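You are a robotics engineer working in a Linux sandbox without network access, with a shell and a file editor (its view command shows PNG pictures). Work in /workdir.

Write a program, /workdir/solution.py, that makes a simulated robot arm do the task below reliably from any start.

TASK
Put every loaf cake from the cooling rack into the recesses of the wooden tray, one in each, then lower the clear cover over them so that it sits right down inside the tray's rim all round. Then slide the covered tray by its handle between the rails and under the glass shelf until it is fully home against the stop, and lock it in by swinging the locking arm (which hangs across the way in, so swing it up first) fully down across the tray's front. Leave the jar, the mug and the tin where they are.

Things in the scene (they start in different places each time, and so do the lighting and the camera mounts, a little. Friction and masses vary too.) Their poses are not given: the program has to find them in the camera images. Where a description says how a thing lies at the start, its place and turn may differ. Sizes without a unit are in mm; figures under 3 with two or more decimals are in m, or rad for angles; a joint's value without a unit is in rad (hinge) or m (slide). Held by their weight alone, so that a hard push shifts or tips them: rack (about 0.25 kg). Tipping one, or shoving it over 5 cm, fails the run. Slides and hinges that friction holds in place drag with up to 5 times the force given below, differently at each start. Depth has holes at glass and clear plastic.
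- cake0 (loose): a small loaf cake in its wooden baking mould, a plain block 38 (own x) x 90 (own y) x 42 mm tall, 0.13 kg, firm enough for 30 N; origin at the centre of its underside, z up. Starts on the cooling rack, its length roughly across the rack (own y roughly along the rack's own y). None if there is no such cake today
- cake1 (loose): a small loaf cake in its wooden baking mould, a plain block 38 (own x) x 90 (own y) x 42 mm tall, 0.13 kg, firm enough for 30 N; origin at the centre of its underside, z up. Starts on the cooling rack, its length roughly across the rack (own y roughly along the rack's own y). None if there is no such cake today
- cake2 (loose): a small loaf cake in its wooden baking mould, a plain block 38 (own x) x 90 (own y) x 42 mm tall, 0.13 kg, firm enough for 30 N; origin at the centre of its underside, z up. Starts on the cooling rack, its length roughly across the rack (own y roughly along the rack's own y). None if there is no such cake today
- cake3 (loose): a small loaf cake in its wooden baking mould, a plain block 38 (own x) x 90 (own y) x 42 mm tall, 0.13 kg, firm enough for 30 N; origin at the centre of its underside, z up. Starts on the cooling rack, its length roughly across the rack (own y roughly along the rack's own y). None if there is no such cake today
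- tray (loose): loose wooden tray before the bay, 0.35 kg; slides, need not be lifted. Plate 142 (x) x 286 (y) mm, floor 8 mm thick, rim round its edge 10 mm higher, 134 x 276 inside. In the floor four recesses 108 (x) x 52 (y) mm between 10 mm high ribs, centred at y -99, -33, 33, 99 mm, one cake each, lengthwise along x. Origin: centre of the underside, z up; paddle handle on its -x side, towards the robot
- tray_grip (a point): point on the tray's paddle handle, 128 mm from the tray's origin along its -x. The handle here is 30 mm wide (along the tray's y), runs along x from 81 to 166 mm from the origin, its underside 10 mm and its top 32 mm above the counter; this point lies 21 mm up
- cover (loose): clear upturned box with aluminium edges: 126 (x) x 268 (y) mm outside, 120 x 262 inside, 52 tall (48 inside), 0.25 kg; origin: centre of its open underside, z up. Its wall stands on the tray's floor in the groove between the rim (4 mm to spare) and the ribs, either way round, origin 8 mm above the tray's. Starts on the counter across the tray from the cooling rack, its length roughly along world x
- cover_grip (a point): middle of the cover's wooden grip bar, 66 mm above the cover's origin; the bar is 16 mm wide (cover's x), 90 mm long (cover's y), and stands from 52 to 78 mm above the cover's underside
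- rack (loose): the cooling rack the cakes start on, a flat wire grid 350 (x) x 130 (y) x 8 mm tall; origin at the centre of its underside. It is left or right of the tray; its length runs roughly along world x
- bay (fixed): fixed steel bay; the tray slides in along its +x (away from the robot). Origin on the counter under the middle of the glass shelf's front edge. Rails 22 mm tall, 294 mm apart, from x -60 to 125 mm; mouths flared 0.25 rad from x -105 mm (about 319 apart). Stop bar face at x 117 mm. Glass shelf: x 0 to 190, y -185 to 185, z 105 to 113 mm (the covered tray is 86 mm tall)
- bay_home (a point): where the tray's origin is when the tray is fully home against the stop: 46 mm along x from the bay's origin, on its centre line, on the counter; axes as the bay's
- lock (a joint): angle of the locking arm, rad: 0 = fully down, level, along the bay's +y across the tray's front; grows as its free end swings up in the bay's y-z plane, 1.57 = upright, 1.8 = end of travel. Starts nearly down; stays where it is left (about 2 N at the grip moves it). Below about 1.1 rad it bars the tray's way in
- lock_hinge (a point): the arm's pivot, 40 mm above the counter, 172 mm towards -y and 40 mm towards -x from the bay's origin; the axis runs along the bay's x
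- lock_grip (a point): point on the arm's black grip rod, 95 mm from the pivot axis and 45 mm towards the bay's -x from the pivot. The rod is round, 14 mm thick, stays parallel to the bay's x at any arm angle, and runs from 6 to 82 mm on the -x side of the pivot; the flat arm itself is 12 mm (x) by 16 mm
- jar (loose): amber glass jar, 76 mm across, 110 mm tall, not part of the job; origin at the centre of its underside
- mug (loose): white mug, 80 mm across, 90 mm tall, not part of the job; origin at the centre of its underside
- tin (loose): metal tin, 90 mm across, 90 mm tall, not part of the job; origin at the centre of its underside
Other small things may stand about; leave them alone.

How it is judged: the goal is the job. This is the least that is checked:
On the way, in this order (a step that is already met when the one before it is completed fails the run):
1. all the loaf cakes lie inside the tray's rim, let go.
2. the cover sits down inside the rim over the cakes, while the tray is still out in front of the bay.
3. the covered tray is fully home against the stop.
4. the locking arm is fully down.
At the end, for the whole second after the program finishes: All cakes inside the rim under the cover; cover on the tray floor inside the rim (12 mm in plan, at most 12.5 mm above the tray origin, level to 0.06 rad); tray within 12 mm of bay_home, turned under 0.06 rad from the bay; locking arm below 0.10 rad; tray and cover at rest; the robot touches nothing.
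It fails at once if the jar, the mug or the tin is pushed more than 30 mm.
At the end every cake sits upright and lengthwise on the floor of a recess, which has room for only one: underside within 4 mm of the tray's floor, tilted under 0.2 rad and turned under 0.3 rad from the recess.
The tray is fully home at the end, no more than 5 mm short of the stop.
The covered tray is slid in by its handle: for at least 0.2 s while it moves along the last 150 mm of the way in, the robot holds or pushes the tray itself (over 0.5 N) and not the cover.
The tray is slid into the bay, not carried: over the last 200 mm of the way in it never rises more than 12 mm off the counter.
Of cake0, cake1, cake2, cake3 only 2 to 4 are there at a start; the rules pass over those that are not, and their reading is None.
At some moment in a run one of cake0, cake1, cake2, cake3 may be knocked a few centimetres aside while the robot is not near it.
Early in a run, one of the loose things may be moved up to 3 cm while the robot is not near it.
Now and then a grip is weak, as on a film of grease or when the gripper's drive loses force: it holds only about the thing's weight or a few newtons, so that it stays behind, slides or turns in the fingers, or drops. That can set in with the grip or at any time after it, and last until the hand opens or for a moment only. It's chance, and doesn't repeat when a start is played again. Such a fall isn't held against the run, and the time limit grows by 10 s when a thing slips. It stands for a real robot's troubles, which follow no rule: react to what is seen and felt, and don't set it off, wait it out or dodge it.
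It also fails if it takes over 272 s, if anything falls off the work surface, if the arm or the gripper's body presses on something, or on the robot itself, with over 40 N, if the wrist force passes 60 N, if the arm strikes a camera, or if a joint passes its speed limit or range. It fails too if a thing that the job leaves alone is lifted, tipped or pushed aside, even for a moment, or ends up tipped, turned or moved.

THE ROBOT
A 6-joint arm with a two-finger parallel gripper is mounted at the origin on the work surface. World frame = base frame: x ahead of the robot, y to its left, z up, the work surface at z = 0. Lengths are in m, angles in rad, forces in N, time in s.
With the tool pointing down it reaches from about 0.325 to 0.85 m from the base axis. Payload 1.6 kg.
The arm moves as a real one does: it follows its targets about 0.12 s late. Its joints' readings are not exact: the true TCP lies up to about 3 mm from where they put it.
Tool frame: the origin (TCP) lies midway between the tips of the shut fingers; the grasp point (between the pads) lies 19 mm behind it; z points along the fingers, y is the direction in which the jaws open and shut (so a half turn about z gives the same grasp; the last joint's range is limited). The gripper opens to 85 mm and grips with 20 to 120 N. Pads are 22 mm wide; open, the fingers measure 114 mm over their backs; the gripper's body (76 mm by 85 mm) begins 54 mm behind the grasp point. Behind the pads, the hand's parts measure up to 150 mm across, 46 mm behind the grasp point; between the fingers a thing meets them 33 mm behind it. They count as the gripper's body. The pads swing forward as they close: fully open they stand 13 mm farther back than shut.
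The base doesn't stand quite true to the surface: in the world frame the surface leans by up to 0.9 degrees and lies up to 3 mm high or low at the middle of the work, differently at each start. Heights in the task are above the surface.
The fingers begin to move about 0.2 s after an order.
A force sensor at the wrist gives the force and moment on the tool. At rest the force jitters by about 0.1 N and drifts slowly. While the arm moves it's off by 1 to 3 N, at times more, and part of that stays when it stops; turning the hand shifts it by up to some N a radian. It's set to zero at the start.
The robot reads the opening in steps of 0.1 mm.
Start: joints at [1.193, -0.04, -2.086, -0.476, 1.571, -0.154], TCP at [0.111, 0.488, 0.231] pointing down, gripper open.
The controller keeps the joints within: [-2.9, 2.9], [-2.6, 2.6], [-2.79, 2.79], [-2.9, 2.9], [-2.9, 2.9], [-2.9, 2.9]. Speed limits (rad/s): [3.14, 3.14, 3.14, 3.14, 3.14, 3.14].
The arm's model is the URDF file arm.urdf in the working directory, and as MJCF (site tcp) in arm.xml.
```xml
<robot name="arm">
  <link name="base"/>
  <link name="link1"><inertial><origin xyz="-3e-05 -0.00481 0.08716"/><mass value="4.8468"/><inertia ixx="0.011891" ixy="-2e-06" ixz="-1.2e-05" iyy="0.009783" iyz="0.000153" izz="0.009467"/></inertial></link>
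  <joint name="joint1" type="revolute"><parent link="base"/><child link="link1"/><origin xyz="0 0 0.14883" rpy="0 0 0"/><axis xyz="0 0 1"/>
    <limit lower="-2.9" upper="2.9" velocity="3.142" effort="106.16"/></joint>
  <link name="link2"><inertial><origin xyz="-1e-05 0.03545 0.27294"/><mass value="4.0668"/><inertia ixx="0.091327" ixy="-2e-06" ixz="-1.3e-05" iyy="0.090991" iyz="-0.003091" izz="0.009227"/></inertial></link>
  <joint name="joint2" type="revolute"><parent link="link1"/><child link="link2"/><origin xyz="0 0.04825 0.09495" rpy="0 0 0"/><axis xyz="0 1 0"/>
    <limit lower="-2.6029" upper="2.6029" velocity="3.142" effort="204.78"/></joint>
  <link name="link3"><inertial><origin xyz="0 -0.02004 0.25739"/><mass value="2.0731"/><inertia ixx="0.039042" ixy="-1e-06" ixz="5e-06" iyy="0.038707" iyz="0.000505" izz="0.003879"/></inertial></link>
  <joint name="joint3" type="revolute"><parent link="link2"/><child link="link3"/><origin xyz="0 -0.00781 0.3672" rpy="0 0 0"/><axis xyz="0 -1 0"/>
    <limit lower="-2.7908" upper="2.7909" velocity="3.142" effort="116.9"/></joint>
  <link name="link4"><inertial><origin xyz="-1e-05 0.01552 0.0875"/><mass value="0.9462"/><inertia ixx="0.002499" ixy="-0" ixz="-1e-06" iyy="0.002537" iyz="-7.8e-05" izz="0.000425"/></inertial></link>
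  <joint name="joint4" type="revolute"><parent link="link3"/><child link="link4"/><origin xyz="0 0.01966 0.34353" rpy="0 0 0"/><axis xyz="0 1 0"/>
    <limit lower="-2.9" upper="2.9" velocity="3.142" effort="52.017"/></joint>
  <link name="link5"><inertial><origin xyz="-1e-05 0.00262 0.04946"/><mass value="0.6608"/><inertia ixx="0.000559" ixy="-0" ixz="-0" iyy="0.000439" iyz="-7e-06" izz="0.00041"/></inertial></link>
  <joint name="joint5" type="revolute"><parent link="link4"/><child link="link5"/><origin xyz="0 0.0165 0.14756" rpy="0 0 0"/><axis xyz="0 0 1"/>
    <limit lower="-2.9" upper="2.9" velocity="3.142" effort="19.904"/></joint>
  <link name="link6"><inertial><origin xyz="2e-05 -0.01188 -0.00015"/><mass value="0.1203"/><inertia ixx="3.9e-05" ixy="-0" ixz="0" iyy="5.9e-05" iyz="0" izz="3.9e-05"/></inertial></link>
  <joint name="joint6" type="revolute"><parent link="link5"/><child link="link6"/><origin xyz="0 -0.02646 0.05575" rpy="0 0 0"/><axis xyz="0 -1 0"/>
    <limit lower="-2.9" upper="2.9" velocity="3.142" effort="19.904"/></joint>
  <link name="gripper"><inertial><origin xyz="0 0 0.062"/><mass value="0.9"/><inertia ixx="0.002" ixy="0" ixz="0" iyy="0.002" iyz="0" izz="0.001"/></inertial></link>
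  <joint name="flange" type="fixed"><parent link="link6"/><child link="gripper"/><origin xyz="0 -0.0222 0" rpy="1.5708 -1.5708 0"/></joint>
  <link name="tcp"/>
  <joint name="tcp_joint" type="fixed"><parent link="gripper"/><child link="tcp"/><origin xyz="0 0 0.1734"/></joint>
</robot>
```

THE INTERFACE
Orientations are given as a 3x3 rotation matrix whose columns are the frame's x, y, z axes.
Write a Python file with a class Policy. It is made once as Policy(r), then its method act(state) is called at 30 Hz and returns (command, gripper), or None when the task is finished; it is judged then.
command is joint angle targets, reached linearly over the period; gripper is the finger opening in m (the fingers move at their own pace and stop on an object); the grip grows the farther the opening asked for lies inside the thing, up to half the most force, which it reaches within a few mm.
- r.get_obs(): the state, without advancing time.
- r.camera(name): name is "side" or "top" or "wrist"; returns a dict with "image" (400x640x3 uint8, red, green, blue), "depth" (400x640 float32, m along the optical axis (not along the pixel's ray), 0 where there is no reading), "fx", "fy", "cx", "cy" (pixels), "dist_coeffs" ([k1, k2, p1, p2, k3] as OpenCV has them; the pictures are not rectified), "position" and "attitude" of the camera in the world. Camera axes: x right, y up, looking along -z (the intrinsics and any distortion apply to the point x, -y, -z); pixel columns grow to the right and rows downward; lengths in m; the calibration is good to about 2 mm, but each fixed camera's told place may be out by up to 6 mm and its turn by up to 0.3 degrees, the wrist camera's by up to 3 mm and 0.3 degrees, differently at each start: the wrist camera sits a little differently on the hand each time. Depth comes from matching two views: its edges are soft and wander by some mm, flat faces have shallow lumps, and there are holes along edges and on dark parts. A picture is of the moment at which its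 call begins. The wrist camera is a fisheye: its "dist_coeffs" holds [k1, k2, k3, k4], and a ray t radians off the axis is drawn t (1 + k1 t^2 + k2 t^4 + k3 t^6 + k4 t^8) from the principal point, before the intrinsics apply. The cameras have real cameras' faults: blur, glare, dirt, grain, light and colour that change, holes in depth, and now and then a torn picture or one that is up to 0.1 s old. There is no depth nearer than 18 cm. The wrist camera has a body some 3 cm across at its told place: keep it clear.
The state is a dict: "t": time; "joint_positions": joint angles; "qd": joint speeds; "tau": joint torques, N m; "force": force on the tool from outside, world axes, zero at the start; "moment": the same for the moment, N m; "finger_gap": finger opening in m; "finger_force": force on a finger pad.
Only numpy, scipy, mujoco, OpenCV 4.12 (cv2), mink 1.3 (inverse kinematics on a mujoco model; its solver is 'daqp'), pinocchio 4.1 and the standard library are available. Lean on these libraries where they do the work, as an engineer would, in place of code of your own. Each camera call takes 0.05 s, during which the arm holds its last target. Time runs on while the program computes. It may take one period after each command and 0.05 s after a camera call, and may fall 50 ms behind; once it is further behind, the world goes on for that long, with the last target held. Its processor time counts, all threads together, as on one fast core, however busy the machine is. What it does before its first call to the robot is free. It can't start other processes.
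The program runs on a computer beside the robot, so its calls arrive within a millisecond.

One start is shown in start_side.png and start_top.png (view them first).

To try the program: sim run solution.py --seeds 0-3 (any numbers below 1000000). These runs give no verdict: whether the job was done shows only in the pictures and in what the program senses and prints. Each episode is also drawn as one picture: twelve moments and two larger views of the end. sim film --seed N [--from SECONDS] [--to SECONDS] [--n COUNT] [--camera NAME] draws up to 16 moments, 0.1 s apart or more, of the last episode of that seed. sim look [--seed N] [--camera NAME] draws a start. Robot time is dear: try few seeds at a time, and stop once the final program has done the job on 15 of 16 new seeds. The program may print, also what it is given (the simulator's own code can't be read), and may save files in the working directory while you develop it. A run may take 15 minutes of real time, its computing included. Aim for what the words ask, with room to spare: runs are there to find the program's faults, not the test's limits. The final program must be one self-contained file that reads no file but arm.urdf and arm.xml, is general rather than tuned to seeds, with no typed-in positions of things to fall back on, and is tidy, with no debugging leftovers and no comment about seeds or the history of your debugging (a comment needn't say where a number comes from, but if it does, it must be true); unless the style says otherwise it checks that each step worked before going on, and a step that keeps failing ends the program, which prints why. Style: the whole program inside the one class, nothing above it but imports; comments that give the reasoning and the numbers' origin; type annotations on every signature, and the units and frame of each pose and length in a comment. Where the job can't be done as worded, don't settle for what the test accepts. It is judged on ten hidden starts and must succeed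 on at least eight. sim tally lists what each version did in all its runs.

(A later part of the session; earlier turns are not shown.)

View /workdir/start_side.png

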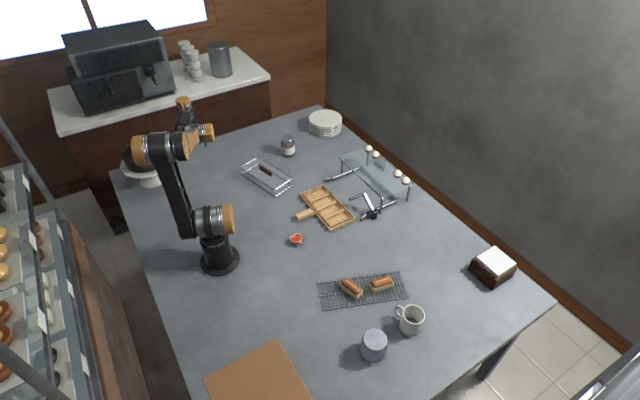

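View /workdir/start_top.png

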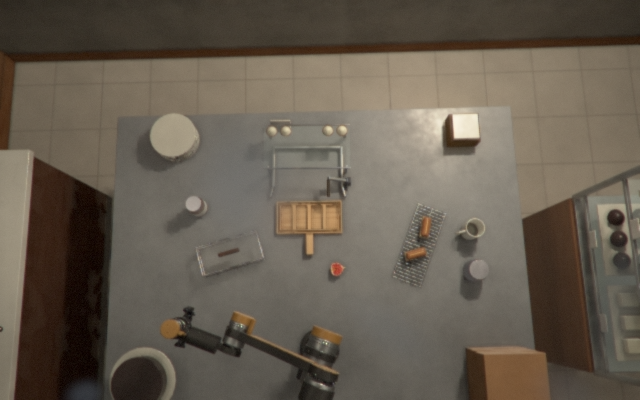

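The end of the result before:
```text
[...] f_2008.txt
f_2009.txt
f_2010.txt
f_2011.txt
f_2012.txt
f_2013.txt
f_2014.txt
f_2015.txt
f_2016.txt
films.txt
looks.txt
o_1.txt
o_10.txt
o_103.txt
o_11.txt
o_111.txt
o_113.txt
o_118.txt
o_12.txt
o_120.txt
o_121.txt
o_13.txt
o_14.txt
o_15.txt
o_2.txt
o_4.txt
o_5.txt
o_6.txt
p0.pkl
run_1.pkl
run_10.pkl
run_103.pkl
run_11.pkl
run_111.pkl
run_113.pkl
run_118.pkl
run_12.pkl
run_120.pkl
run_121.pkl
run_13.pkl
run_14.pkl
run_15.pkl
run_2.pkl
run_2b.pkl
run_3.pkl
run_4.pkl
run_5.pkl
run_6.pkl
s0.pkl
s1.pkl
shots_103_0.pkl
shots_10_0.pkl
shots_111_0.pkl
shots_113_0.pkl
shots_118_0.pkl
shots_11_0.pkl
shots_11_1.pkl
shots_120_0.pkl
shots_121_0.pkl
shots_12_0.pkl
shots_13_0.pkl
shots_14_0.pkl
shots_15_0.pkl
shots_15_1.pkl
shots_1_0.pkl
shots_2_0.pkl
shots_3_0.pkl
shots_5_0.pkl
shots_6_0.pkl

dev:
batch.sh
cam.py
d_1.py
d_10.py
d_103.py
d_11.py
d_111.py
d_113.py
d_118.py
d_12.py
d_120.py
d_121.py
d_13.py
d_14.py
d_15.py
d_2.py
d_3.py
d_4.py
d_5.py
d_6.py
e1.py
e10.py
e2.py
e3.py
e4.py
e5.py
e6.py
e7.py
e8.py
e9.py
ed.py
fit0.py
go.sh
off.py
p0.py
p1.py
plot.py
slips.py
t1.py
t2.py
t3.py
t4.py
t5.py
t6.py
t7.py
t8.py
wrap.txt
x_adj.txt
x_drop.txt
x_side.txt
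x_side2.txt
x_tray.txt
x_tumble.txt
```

```bash
cd /workdir && cat data/films.txt | head -40; sim film --help; python -c "
import cv2,glob
for f in sorted(glob.glob('pics/*_20[01]*.png')): print(f, cv2.imread(f).shape)" | head -60
```

View /workdir/pics/part_1_2001.png

```text
/workdir/pics/part_1_2001.png
/workdir/pics/part_2_2002.png
/workdir/pics/part_3_2003.png
/workdir/pics/part_4_2004.png
/workdir/pics/part_5_2005.png
/workdir/pics/part_6_2006.png
/workdir/pics/part_7_2007.png
/workdir/pics/part_8_2008.png
/workdir/pics/part_9_2009.png
/workdir/pics/part_10_2010.png
/workdir/pics/part_11_2011.png
/workdir/pics/part_12_2012.png
/workdir/pics/part_13_2013.png
/workdir/pics/part_14_2014.png
/workdir/pics/part_15_2015.png
/workdir/pics/part_16_2016.png
usage: sim film [-h] [--seed SEED] [--from START] [--to STOP] [--n N]
                [--camera CAMERA]

options:
  -h, --help       show this help message and exit
  --seed SEED
  --from START
  --to STOP
  --n N
  --camera CAMERA
pics/film_30_2003.png (1125, 1200, 3)
pics/film_31_2002.png (1125, 1200, 3)
pics/film_32_2004.png (1125, 1200, 3)
pics/film_33_2001.png (1125, 1200, 3)
pics/film_34_2008.png (1125, 1200, 3)
pics/film_35_2007.png (1125, 1200, 3)
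pics/film_36_2005.png (1125, 1200, 3)
pics/film_37_2006.png (1125, 1200, 3)
pics/film_38_2012.png (1125, 1200, 3)
pics/film_39_2010.png (1125, 1200, 3)
pics/film_40_2011.png (1125, 1200, 3)
pics/film_41_2009.png (1125, 1200, 3)
pics/film_42_2014.png (1125, 1200, 3)
pics/film_43_2016.png (1125, 1200, 3)
pics/film_44_2013.png (1125, 1200, 3)
pics/film_45_2015.png (1125, 1200, 3)
pics/part_10_2010.png (450, 1200, 3)
pics/part_11_2011.png (450, 1200, 3)
pics/part_12_2012.png (450, 1200, 3)
pics/part_13_2013.png (450, 1200, 3)
pics/part_14_2014.png (450, 1200, 3)
pics/part_15_2015.png (450, 1200, 3)
pics/part_16_2016.png (450, 1200, 3)
pics/part_17_2001.png (900, 1200, 3)
pics/part_1_2001.png (450, 1200, 3)
pics/part_2_2002.png (450, 1200, 3)
pics/part_3_2003.png (450, 1200, 3)
pics/part_4_2004.png (450, 1200, 3)
pics/part_5_2005.png (450, 1200, 3)
pics/part_6_2006.png (450, 1200, 3)
pics/part_7_2007.png (450, 1200, 3)
pics/part_8_2008.png (450, 1200, 3)
pics/part_9_2009.png (450, 1200, 3)
```

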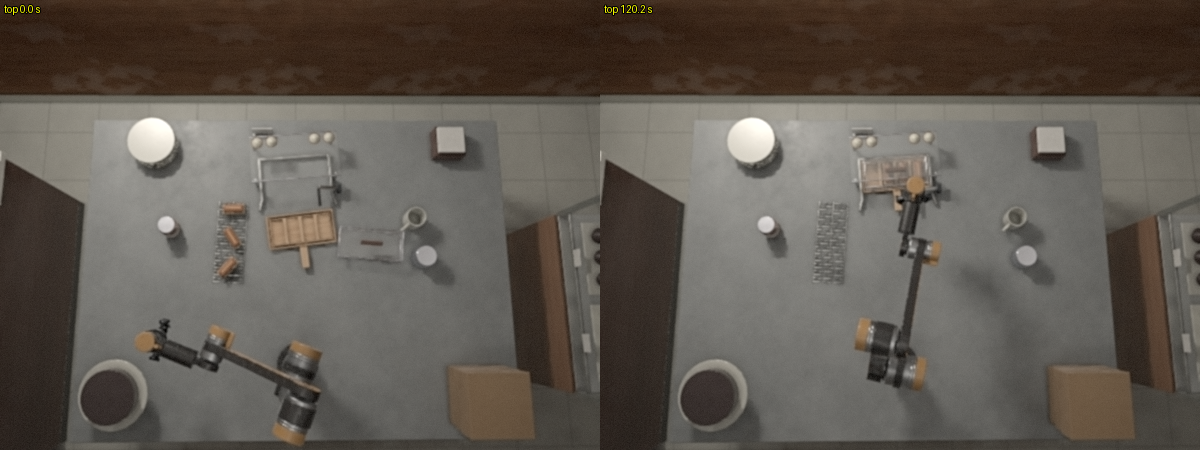

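```bash
cd /workdir && python -c "
import cv2,numpy as np
im=cv2.imread('pics/part_1_2001.png')
a=im[190:280,370:460];b=im[190:280,970:1060]
d=np.clip(128+3*(b.astype(int)-a),0,255).astype(np.uint8)
cv2.imwrite('m.png',cv2.resize(np.hstack([a,b,d]),None,fx=5,fy=5,interpolation=cv2.INTER_CUBIC))
"; sim film --seed 2001 --from 76 --to 83 --n 16 --camera wrist;  sim film --seed 2001 --from 0 --to 120 --n 2 --camera side
```

View /workdir/m.png

```text
picture: /workdir/pics/part_18_2001.png
picture: /workdir/pics/part_19_2001.png
```

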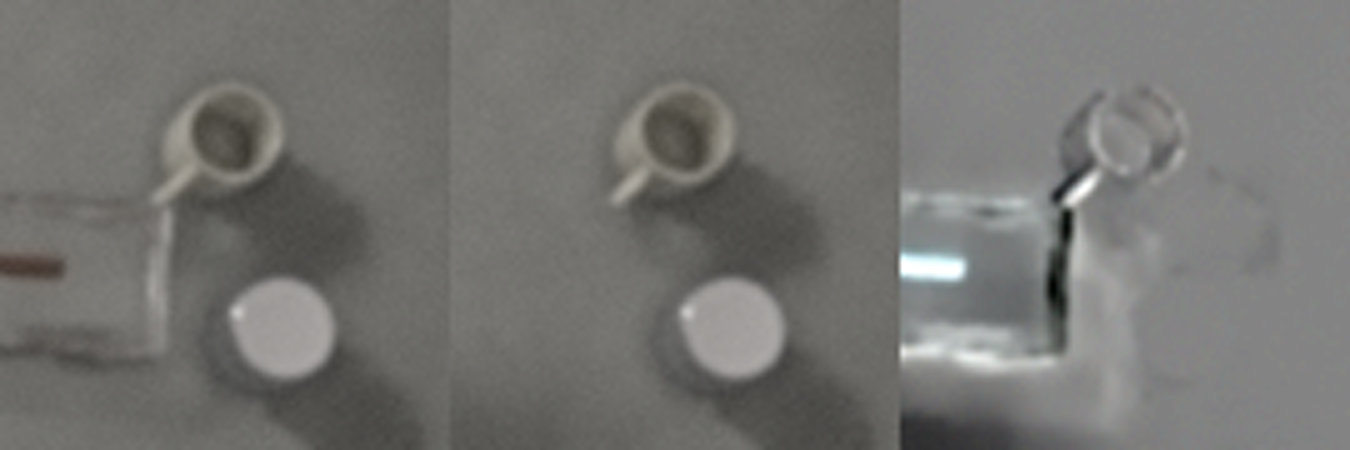

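View /workdir/pics/part_18_2001.png

View /workdir/pics/part_19_2001.png

```bash
cd /workdir && sed -n 1,480p solution.py
```

```bash
cd /workdir && sed -n 481,900p solution.py
```

```bash
cd /workdir && sed -n 901,1400p solution.py
```

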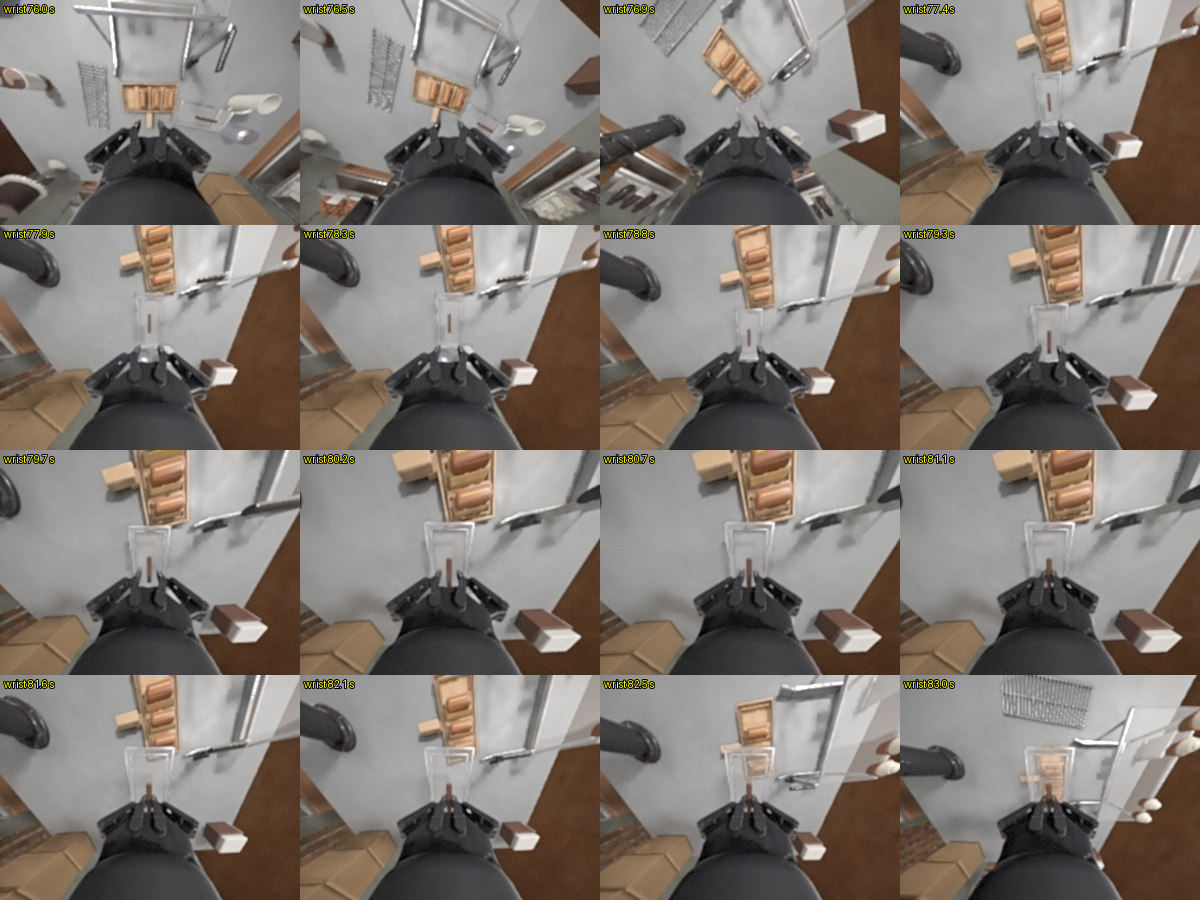

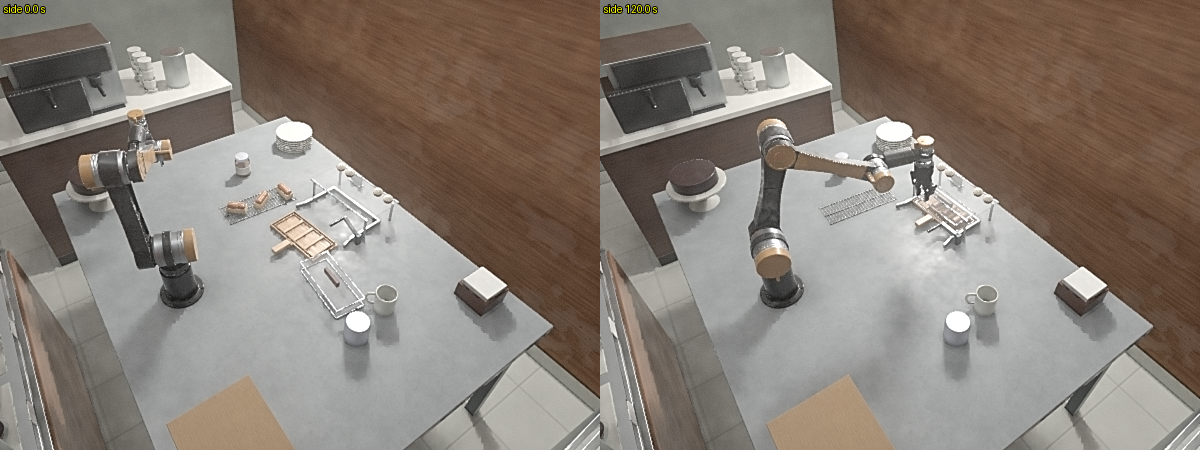

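```text
from collections.abc import Callable, Generator, Sequence
from dataclasses import dataclass, replace
from itertools import product
from typing import Any

import cv2
import mink
import mujoco
import numpy as np
from scipy.optimize import least_squares
from scipy.spatial.transform import Rotation


class Policy:
    """Loads the cakes into the tray, covers it, slides it into the bay and locks it in.

    Units are m, rad, N and s unless a comment says mm. Unless a comment names another frame, places are in the
    counter frame: the world frame leaned and lifted so that the counter is z = 0. A pose is (x, y, z, yaw, pitch,
    roll), turned about z, then y, then x. The hand frame has its origin at the TCP, x towards the wrist camera,
    y along the jaws and z back up the fingers, so a hand that points straight down has no pitch and no roll.

    Everything is measured with the wrist camera's depth: a template search finds a thing in a map of heights, then
    a model made of boxes is fitted to the points. Things get moved and grips slip, so each thing is measured just
    before it is handled, and each step is judged by a fresh look rather than by what the hand set out to do.

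    The steps are generators that yield one command per control period.
    """

    Array = np.ndarray
    Command = tuple[np.ndarray, float]  # joint targets (rad), finger opening (m)
    Steps = Generator[Command, None, Any]

    class GiveUp(Exception):
        """A step kept failing; the message says which and why."""

    @dataclass
    class View:
        """What one wrist picture, or several put together, shows."""
        points: np.ndarray  # n x 3, m, counter frame
        colour: np.ndarray  # n x 3 shares of red, green and blue, balanced so that the counter is grey
        solid: np.ndarray  # n flags, false for the points that a soft depth edge leaves in mid-air
        eye: np.ndarray  # the camera's place, m, counter frame
        plane: np.ndarray  # the counter in the world frame as this picture has it: z = a x + b y + c (m)
        sight: np.ndarray  # per pixel, with depth or not: the direction it looks in, counter frame
        redness: np.ndarray  # per pixel: its share of red less its share of green

    @dataclass
    class Cake:
        """A cake as it lies, which need not be upright."""
        pose: np.ndarray  # middle of the face that is uppermost, counter frame; the jaws go along its y
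        size: np.ndarray  # m along that pose's x, y, z
        crust: np.ndarray  # unit vector towards the crust in that pose's axes; +z when upright

    PERIOD = 1 / 30  # s
    TRIES = 6  # goes at a step before giving up; weak grips can come several in a row
    CELL = 0.003  # m, map cell: about one wrist pixel from the survey height
    MAP_CORNER = np.array([0.05, -0.84])  # m, counter frame; the map spans what the arm can reach, and the bay
    MAP_SHAPE = (334, 560)  # cells along x and y
    NEAREST, FARTHEST = 0.345, 0.82  # m from the base axis, a little inside the stated reach
    TRAVEL = 0.17  # m, TCP height of the empty hand: above the raised lock (0.142), the jar and the shelf
    MOST_FORCE = 35.0  # N at which any push is broken off; the wrist may take 60
    LOCK_UP = 1.76  # rad: nearly the end of travel (1.8), which leans the rod away from where the cover comes down

    # Models: boxes (x0, x1, y0, y1, z0, z1) in the thing's own frame, written in mm and kept in m. Sizes are the
    # task's, but for the outer ribs (3 mm), the handle's neck, the rails' width (10 mm), the lock's post and the
    # edging of the cover and the shelf, which were read off depth pictures. Boxes that stand on the counter go on
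    # below it, so that their undersides attract no points.
    TRAY_FLOOR = np.array([[-71, 71, -143, 143, -50, 8]]) / 1000
    TRAY_RIM = np.array([[-71, -67, -143, 143, -50, 18], [67, 71, -143, 143, -50, 18],
                         [-71, 71, -143, -138, -50, 18], [-71, 71, 138, 143, -50, 18],
                         [-81, -71, -15, 15, 10, 18]]) / 1000
    TRAY_RIBS = np.array([[-57, -54, -128, 128, -50, 18], [54, 57, -128, 128, -50, 18],
                          [-57, 57, -128, -125, -50, 18], [-57, 57, 125, 128, -50, 18],
                          [-57, 57, -73, -59, -50, 18], [-57, 57, -7, 7, -50, 18],
                          [-57, 57, 59, 73, -50, 18]]) / 1000
    TRAY_HANDLE = np.array([[-166, -81, -15, 15, 10, 32]]) / 1000
    TRAY = np.vstack([TRAY_FLOOR, TRAY_RIM, TRAY_RIBS, TRAY_HANDLE])
    COVER_BAR = np.array([[-8, 8, -45, 45, 52, 78]]) / 1000
    COVER_EDGES = np.array([[-63, -59, -134, 134, 48, 52], [59, 63, -134, 134, 48, 52],
                            [-63, 63, -134, -130, 48, 52], [-63, 63, 130, 134, 48, 52]]) / 1000
    COVER_BODY = np.array([[-63, 63, -134, 134, 0, 52]]) / 1000
    BAY_RAILS = np.array([[-60, 125, 147, 157, -50, 22], [-60, 125, -157, -147, -50, 22]]) / 1000
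    BAY_FLARE = np.array([[-46, 0, 0, 10, -50, 22]]) / 1000  # from the left rail's inner front corner
    BAY_SHELF = np.array([[-1, 190, -185, 185, 105, 113]]) / 1000
    LOCK_POST = np.array([[-52, -28, -186, -158, -50, 52]]) / 1000
    LOCK_ARM = np.array([[-6, 6, 0, 103, -8, 8]]) / 1000  # from the pivot, y along the arm
    LOCK_ROD = np.array([[-82, -6, 88, 102, -7, 7]]) / 1000  # likewise
    HINGE = np.array([-0.040, -0.172, 0.040])  # m, bay frame
    HOME = 0.046  # m, bay x of the tray's origin against the stop
    RECESSES = (-0.099, -0.033, 0.033, 0.099)  # m, tray y
    FLOOR = 0.008  # m, the tray's floor above the counter
    UPRIGHT = np.array([0.090, 0.038, 0.042])  # m, a cake's length, width and height

    def __init__(self, r: Any) -> None:
        cv2.setNumThreads(1)
        self.r = r
        self.model = mujoco.MjModel.from_xml_path("arm.xml")
        self.arm = mink.Configuration(self.model)
        self.tcp_task = mink.FrameTask("tcp", "site", position_cost=1.0, orientation_cost=1.0)
        self.state = r.get_obs()
        self.counter = np.zeros(6)  # pose of the counter frame in the world frame
        self.mount_error = np.zeros(3)  # m, hand frame: the wrist camera's true place less its told one
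        self.rays: np.ndarray | None = None  # per pixel, camera frame, scaled to unit depth
        self.joints = np.array(self.state["joint_positions"])  # rad, the last target
        self.trim = np.zeros(6)  # rad, added to the joint targets to take out their standing error
        self.opening = 0.085  # m, the last order to the fingers
        self.unloaded = np.zeros(3)  # N, world frame: the wrist's reading just before the last grip
        self.hand = self.felt_pose()  # the pose last ordered; its yaw less its bearing is the last joint's turn
        self.relief = np.full(self.MAP_SHAPE, np.nan, np.float32)  # m, heights last seen; NaN where unseen
        self.tray: np.ndarray | None = None  # poses as last measured
        self.bay: np.ndarray | None = None
        self.cover: np.ndarray | None = None
        self.lock = 0.0  # rad, as last measured
        self.cake_count = 2  # the most seen at once; there are never fewer than two
        self.filled: set[int] = set()  # the recesses in which a cake was last seen to lie properly
        self.leads: list[np.ndarray] = []  # (x, y) of the cakes last seen outside the recesses
        self.steps = self.job()

    def act(self, state: dict[str, Any]) -> Command | None:
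        """Runs the job on by one control period."""
        self.state = state
        try:
            return next(self.steps, None)
        except self.GiveUp as why:
            self.say(f"giving up: {why}")
            return None

    def say(self, text: str) -> None:
        """Prints a line of the run's account, with the time."""
        print(f"{self.state['t']:6.1f} s  {text}")

    # ------------------------------------------------------------------ the job

    def job(self) -> Steps:
        """The whole task, in order."""
        yield from self.survey()
        yield from self.calibrate()
        # The lock goes up first: as it starts, its rod ends right by the tray, where the hand and the cover must go.
        yield from self.swing_lock(self.LOCK_UP)
        # Things may have been moved since the first sweep, and a second count guards against a cake being missed.
        yield from self.survey()
        yield from self.fill_and_cover()
        for _ in range(2):
            yield from self.slide_home()
            view = yield from self.swing_lock(0.0)
            tray = self.find_tray(view, self.tray, covered=True)  # a knock on a cake can shift the whole tray
            if tray is not None and self.is_home(tray, 0.003):
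                self.say("done: the tray is loaded, covered, home and locked in")
                return
            self.say("the tray no longer looks home")
            yield from self.swing_lock(self.LOCK_UP)
        raise self.GiveUp("the tray does not stay home while the lock is swung down")

    def survey(self) -> Steps:
        """Sweeps the workspace from high up, and notes roughly where everything is."""
        views = []
        side = np.copysign(0.7, self.hand[1])  # rad; each fisheye picture overlaps the next by about half
        for bearing in (side, 0.0, -side):
            spot = 0.58 * np.array([np.cos(bearing), np.sin(bearing)])  # m; the middle of the arm's reach
            views.append((yield from self.look(spot, bearing, height=0.28)))
        view = self.merge(views)
        tray = self.find_tray(view, None)
        self.tray = self.tray if tray is None else tray
        if self.tray is None:
            raise self.GiveUp("the tray is nowhere to be seen")
        if self.bay is None:
            self.bay = self.search_bay(view)
            self.lock = self.search_lock(view)
        cover = self.find_cover(view, None)
        self.cover = self.cover if cover is None else cover
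        if self.cover is None:
            raise self.GiveUp("the cover is nowhere to be seen")
        self.leads, self.filled = [], set()
        self.note_cakes(view, radius=2.0)  # m: the whole map
        self.say(f"survey: {len(self.leads)} loose cakes, {len(self.filled)} in recesses")

    def calibrate(self) -> Steps:
        """Finds the counter's lean and the camera's mounting error; the cover has only 3 mm of play.

        The tray is viewed twice, half a turn of the hand apart. What is wrong with the camera's mount changes sign
        between the two pictures, and what is true of the scene does not.
        """
        for _ in range(self.TRIES):
            planes, trays, yaws = [], [], []
            for side in (-1, 1):
                view = yield from self.look(self.tray[:2], self.tray[3] + side * np.pi / 2, height=0.17)
                planes.append(view.plane)
                trays.append(self.find_tray(view, self.tray))
                yaws.append(self.hand[3])
            if trays[0] is None or trays[1] is None:
                continue
            self.tray = trays[1]
            error = self.turn([0, 0, 0, yaws[1], 0, 0]).inv().apply((trays[0] - trays[1])[:3] / 2)
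            # The mount is promised to 3 mm; much more than that means that the tray was moved between the pictures.
            if np.linalg.norm(error) < 0.005 and abs(trays[0][3] - trays[1][3]) < 0.012:
                self.mount_error += error
                self.tray[:2] = (trays[0][:2] + trays[1][:2]) / 2
                self.set_counter(np.mean(planes, axis=0))
                return
        raise self.GiveUp("two views of the tray never agreed, so the wrist camera could not be calibrated")

    def fill_and_cover(self) -> Steps:
        """Loads and covers the tray. If the cover will not sit, or a cake looks amiss under it, it comes off again."""
        parking = None  # pose where the cover stood before it was first moved
        doubted = False  # colour is the weaker witness, so it may have the cover taken off only once
        for _ in range(self.TRIES):
            yield from self.load_cakes()
            yield from self.look_at_cover()
            parking = self.cover * [1, 1, 0, 1, 0, 0] if parking is None else parking
            arrived = yield from self.carry_cover(self.compose(self.tray, [0, 0, self.FLOOR, 0, 0, 0]))
            view = yield from self.look_at_cover()
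            seated = self.cover_is_seated()
            if seated and (doubted or self.crusts_show(view)):
                self.say("the cover is seated")
                return
            self.say("a cake looks out of place under the cover" if seated else "the cover is not seated")
            doubted |= seated
            yield from self.uncover(parking)
            if arrived and not seated:  # a bad calibration would spoil every go alike
                yield from self.calibrate()
        raise self.GiveUp("the cover would not sit down inside the rim")

    def uncover(self, parking: Array) -> Steps:
        """Takes the cover back to the pose `parking`, unless it is clear of the tray already."""
        for _ in range(self.TRIES):
            overlap = self.footprint(self.cover, self.COVER_BODY, 0.003) & self.footprint(self.tray, self.TRAY, 0.0)
            if self.cover_stands_at(0.0) or not overlap.any():
                return
            yield from self.carry_cover(parking)
            yield from self.look_at_cover()
        raise self.GiveUp("the cover could not be taken off the tray again")

    # ------------------------------------------------------------------ cakes

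    def load_cakes(self) -> Steps:
        """Moves cakes until a look at the tray, with nothing done since, shows all of them lying in recesses."""
        checked = False  # whether the whole tray has been looked at since the hand last left it or moved something
        for _ in range(3 * self.TRIES):
            if not self.leads and not checked:
                yield from self.look_at_tray()
            if not self.leads:
                if len(self.filled) >= self.cake_count:
                    self.say(f"all {len(self.filled)} cakes lie in recesses")
                    return
                yield from self.survey()
                checked = False
                continue
            lead = self.leads[int(np.argmin([np.linalg.norm(lead - self.tray[:2]) for lead in self.leads]))]
            in_tray = self.distance(self.local(self.tray, np.array([[*lead, 0]])), self.TRAY_FLOOR)[0] < 0
            view = yield from self.look(lead, self.tray[3] if in_tray else self.bearing(lead), 0.17)
            loose = self.note_cakes(view, 0.17)
            if loose:
                checked = yield from self.handle_cakes(loose)
                if checked:
                    yield from self.look_at_tray()
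            else:  # a false alarm, which the look from straight above overrules
                checked &= in_tray
        raise self.GiveUp(f"only {len(self.filled)} of {self.cake_count} cakes could be put into recesses")

    def look_at_tray(self) -> Steps:
        """Measures the tray, and the cakes in and beside it, from above."""
        for height in (0.15, 0.20, 0.28):  # m; each retry takes in more of the counter
            view = yield from self.look(self.tray[:2], self.tray[3], height)
            tray = self.find_tray(view, self.tray)
            if tray is not None:
                self.tray = tray
                self.note_cakes(view, 0.19)
                return
        raise self.GiveUp("the tray is no longer to be seen")

    def note_cakes(self, view: View, radius: float) -> list[Cake]:
        """Takes stock within `radius` (m) of the spot under the camera; returns the loose cakes, nearest first."""
        cakes = self.find_cakes(view, radius)
        loose = [cake for cake in cakes if self.recess_of(cake) is None]

        def unseen(spot: np.ndarray) -> bool:
            """Whether a cake here might have been left out, so that what was known before still stands."""
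            return bool(np.linalg.norm(spot[:2] - view.eye[:2]) > radius - 0.05
                        and all(np.linalg.norm(spot[:2] - cake.pose[:2]) > 0.03 for cake in cakes))
        self.leads = [lead for lead in self.leads if unseen(lead)] + [cake.pose[:2] for cake in loose]
        self.filled = {number for number in self.filled if unseen(self.recess_pose(number))}
        self.filled |= {self.recess_of(cake) for cake in cakes} - {None}
        self.cake_count = min(max(self.cake_count, len(cakes)), len(self.RECESSES))
        return [loose[i] for i in np.argsort([np.linalg.norm(cake.pose[:2] - view.eye[:2]) for cake in loose])]

    def recess_pose(self, number: int) -> Array:
        """The pose of the middle of the top of a cake that lies in this recess."""
        return self.compose(self.tray, [0, self.RECESSES[number], self.FLOOR + self.UPRIGHT[2], 0, 0, 0])

    def recess_of(self, cake: Cake) -> int | None:
        """The number of the recess on whose floor the cake lies upright, if any.

        A cake with an edge or an end on a rib (10 mm) has its middle 5 mm high and leans by 0.11 rad or more.
        """
        x, y, z, yaw, pitch, roll = self.relative(self.tray, cake.pose)
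        number = int(np.argmin(np.abs(y - np.array(self.RECESSES))))
        flat = abs(z - self.FLOOR - self.UPRIGHT[2]) < 0.003 and abs(pitch) < 0.07 and abs(roll) < 0.2
        inside = abs(x) < 0.013 and abs(y - self.RECESSES[number]) < 0.011 and abs(np.sin(yaw)) < 0.2
        return number if cake.crust[2] > 0 and flat and inside else None

    def handle_cakes(self, loose: list[Cake]) -> Steps:
        """Does what it needs next to the first of these cakes that can be got at; true if that went to the tray."""
        for cake in loose:
            if cake.crust[2] > 0:
                plan = self.plan_grasp(cake, self.straight_grasps(cake))
                if plan is not None:
                    return (yield from self.put_in_tray(cake, *plan))
            elif (yield from self.turn_over(cake)):
                return False
        yield from self.shove_free(loose)
        return False

    def straight_grasps(self, cake: Cake) -> list[Array]:
        """Hand poses in the cake's frame that take it from above, the best first.

        26 mm deep puts the pads on the mould and still keeps the fingertips 6 mm above the tray's ribs. Off the
        middle, or shallower, is for a cake that has a neighbour close by.
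        """
        spare = cake.size[0] / 2 - 0.014  # m; keeps the whole 22 mm pad on the cake
        return [np.array([share * spare, 0, -depth, flip, 0, 0])
                for share in (0, 0.5, -0.5, 1, -1) for depth in (0.026, 0.020) for flip in (0, np.pi)]

    def plan_grasp(self, cake: Cake, grasps: list[Array]) -> tuple[Array, float] | None:
        """Picks a hand pose (cake frame) and an opening (m) with which the hand touches nothing but the cake."""
        ground = self.ground(without=(cake.pose, self.cake_box(cake.size)))
        best, best_cost = None, np.inf
        for (rank, grasp), spare in product(enumerate(grasps), (0.018, 0.012, 0.007)):
            pose = self.nearest_turn(self.compose(cake.pose, grasp))
            # Least cost: early in the list, much room between pads and cake, little turning of the wrist.
            cost = rank // 2 + 250 * (0.018 - spare) + 0.2 * abs(pose[3] - self.bearing(pose))
            opening = cake.size[1] + spare
            if cost < best_cost and self.room(pose, self.hand_points(opening), ground) > 0 and self.reachable(pose):
                best, best_cost = (grasp, opening), cost
        return best

    def pick_cake(self, cake: Cake, grasp: Array, opening: float) -> Steps:
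        """Grips the cake with the hand at `grasp` (cake frame) and `opening` (m); true if it is between the fingers."""
        # 20 N is two thirds of what a cake bears. One that is not plainly upright may be wider across the jaws.
        doubt = 0.001 if cake.crust[2] > 0 and abs(cake.pose[5]) < 0.06 else 0.005  # m
        held = yield from self.take(self.compose(cake.pose, grasp), opening, cake.size[1], 20.0, doubt)
        if held:
            self.relief[self.footprint(cake.pose, self.cake_box(cake.size), 0.006)] = 0.0
            self.leads = [lead for lead in self.leads if np.linalg.norm(lead - cake.pose[:2]) > 0.02]
        return held

    def put_cake(self, cake: Cake, grasp: Array, target: Array) -> Steps:
        """Sets the cake held at `grasp` (cake frame) down with the hand at the pose `target`; true if it got there."""
        if not (yield from self.carry(target, self.load_points(grasp, self.cake_box(cake.size)), hover=True)):
            return (yield from self.lose_cake())
        yield from self.set_down(target)
        self.leads.append(target[:2])  # it counts as loose until it has been seen in a recess
        yield from self.let_go(cake.size[1] + 0.012)
        return True

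    def put_in_tray(self, cake: Cake, grasp: Array, opening: float) -> Steps:
        """Carries an upright cake into a free recess, gripped as for `pick_cake`; true if it was let go there."""
        if not (yield from self.pick_cake(cake, grasp, opening)):
            return False
        # The tray or a cake in it may have been moved meanwhile, so the hand stops short of the tray, where the
        # camera sees past the cake it holds, and high enough (depth begins 0.18 m out) to see the other cakes' tops.
        stop = self.nearest_turn(self.compose(self.tray, [-0.095, 0, 0.115, 0, 0, 0]))  # m, tray frame
        if not (yield from self.carry(stop, self.load_points(grasp, self.cake_box(cake.size)))):
            return (yield from self.lose_cake())
        tray = self.find_tray((yield from self.picture()), self.tray)
        self.tray = self.tray if tray is None else tray
        recess = self.free_recess(cake.pose)
        if recess is None:
            self.say("a stray cake blocks the free recesses, so this one is put aside")
            top = np.array([*self.free_spots(self.ground(), self.tray)[0], cake.size[2], self.hand[3], 0, 0])
        else:
            top = self.recess_pose(recess)
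        # A cake is the same either way round, so the hand keeps its heading and only its offset along the cake.
        target = self.nearest_turn(self.compose(top, [grasp[0] * np.cos(grasp[3]), 0, grasp[2], 0, 0, 0]))
        return (yield from self.put_cake(cake, grasp, target))

    def free_recess(self, source: Array) -> int | None:
        """The empty recess farthest from `source` (a pose), so that later cakes pass over no earlier ones."""
        ground, free = self.ground(), []
        for number, y in enumerate(self.RECESSES):
            # Tray frame: where the cake and the fingers beside it come down, nothing may stand but ribs (18 mm).
            space = np.array([[-0.04, 0.04, y - 0.034, y + 0.034, 0, 0]])
            if np.mean(ground[self.footprint(self.tray, space, 0.0)] > 0.030) < 0.02:
                free.append((abs(y - self.relative(self.tray, source)[1]), number))
        return max(free)[1] if free else None

    def lose_cake(self) -> Steps:
        """Notes that the cake left the fingers about here, so that the next look is for it."""
        self.say("the cake did not stay in the fingers")
        self.leads.append(self.hand[:2].copy())
        yield from self.let_go(0.06)
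        return False

    def turn_over(self, cake: Cake) -> Steps:
        """Gives a tumbled cake a quarter turn about the jaws' axis; false if there is no room to grip it.

        It is gripped over its upper +x edge with the hand leaning 45 degrees that way, and set down on a clear spot
        with the hand leaning the other way, so its +x face ends on top. That rights a cake that stands on end; one
        on its side or upside down is stood on end first. Where the leaning hand has no room, the cake is only moved.
        """
        ground = self.ground(margin=0.015, without=(cake.pose, self.cake_box(cake.size + 0.02)))
        depth = 0.0225  # m in from both faces: the pad's corner stays 7 mm off the counter beside a 38 mm cake
        edge = [cake.size[0] / 2 - depth, 0, -depth, 0, np.pi / 4, 0]  # hand pose, cake frame
        leaning = [self.compose(edge, [0, 0, 0, flip, 0, 0]) for flip in (0, np.pi)]
        ends = (0.0,) if cake.crust[0] > 0 else (0.0, np.pi)  # a lying cake may be stood on either end
        for quarter, end in [(np.pi / 2, end) for end in ends] + [(0.0, 0.0)]:
            about = [0, 0, 0, end, 0, 0]
            this = self.Cake(self.compose(cake.pose, about), cake.size, self.turn(about).apply(cake.crust).round())
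            plan = self.plan_grasp(this, leaning if quarter else self.straight_grasps(this))
            if plan is None:
                continue
            # The forearm would reach the counter if the hand leaned towards the base, so the cake's x goes across
            # the line to the base, and a crust at its side away from the base, ready for the next quarter turn.
            for spot, across in product(self.free_spots(ground, cake.pose), (-np.pi / 2, np.pi / 2)):
                middle = [*spot, cake.size[0 if quarter else 2] / 2, self.bearing(spot) + across, -quarter, 0]
                target = self.nearest_turn(self.compose(middle, plan[0] + [0, 0, cake.size[2] / 2, 0, 0, 0]))
                outward = self.turn(middle).apply(this.crust)[:2] @ spot > -0.1
                if outward and self.room(target, self.hand_points(0.06), ground) > 0 and self.reachable(target):
                    self.say("turning a tumbled cake" if quarter else "moving a tumbled cake to where there is room")
                    if (yield from self.pick_cake(this, *plan)):
                        yield from self.put_cake(this, plan[0], target)
                    return True
        return False

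    def shove_free(self, cakes: list[Cake]) -> Steps:
        """Pushes one of some cakes that lie too close for a finger along its length, until an end juts out."""
        best, best_cost = None, np.inf
        for cake in cakes:
            ground = self.ground(without=(cake.pose, self.cake_box(cake.size)))
            level, half = cake.pose * [1, 1, 1, 1, 0, 0], cake.size[0] / 2
            low = 0.016 - cake.size[2]  # m under the top: low enough not to tip it, high enough to clear the ribs
            for way, flip, push in product((-1, 1), (0, np.pi), (0.025, 0.040, 0.055, 0.070)):
                # The shut fingers' side, 11 mm from the TCP, does the pushing; the grip must work 10 mm early.
                start, stop, grip = [self.nearest_turn(self.compose(level, [way * x, 0, low, flip, 0, 0])) for x in
                                     (-half - 0.027, push - half - 0.011, push - 0.010 + half - 0.014)]
                rooms = np.array([self.room(start, self.hand_points(0.0), ground),
                                  self.room(grip, self.hand_points(cake.size[1] + 0.012), ground)])
                ahead = np.array([[*sorted([way * half, way * (half + push + 0.01)]), -0.012, 0.012, low, low]])
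                # Another cake in the way would only be pushed along, but anything taller is to be left alone.
                blocked = -self.room(level, self.box_points(ahead, 0.004), ground)
                cost = push + 10 * max(-rooms[1], 0) + 2 * max(blocked, 0) + 0.002 * abs(start[3] - self.bearing(start))
                if rooms[0] > 0 and blocked < 0.035 and cost < best_cost and self.reachable(start):
                    best, best_cost = (start, stop), cost
        if best is None:
            raise self.GiveUp("a cake lies where the fingers can neither grip it nor push it free")
        self.say("no room for the fingers, so a cake is pushed out from the others")
        self.opening = 0.0
        if (yield from self.approach(best[0])):
            yield from self.move(best[1], speed=0.035, until=self.pressed(10.0))
            yield from self.move(self.hand + 0.12 * (best[0] - best[1]))
        yield from self.withdraw()

    def free_spots(self, ground: Array, near: Array) -> list[Array]:
        """(x, y) of some bare patches of counter, best first: with room for the leaning hand, and close to `near`."""
        unseen = cv2.morphologyEx(np.isnan(self.relief).astype(np.uint8), cv2.MORPH_OPEN, np.ones((9, 9))) > 0
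        bare, low = [cv2.distanceTransform(((ground < height) & ~unseen).astype(np.uint8), cv2.DIST_L2, 3) * self.CELL
                     for height in (0.006, 0.020)]  # m to the nearest thing at all, and to one taller than the tray
        places = self.cell_places()
        reach = np.linalg.norm(places, axis=-1)
        score = np.minimum(bare, 0.05) + np.minimum(low, 0.11) - 0.1 * np.linalg.norm(places - near[:2], axis=-1)
        score[(reach < 0.42) | (reach > 0.62)] = -np.inf  # m; leaves the wrist 0.16 to lean outward in
        spots = []
        for _ in range(5):
            spots.append(places[np.unravel_index(np.argmax(score), score.shape)])
            score[self.around(spots[-1], 0.08)] = -np.inf
        return spots

    # ------------------------------------------------------------------ cover

    def look_at_cover(self) -> Steps:
        """Measures the cover from right above it, with the hand turned as for the grip; returns the View."""
        for attempt in range(self.TRIES):
            if attempt >= 2:
                yield from self.survey()
            height = self.cover[2] + 0.18 + 0.05 * (attempt % 2)  # m; puts the bar 0.24 m or more from the camera
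            view = yield from self.look(self.cover[:2], self.cover_grasp()[3], height)
            cover = self.find_cover(view, self.cover)
            if cover is not None:
                self.cover = cover
                if np.linalg.norm(cover[:2] - view.eye[:2]) < 0.05 or attempt == self.TRIES - 1:
                    return view
```

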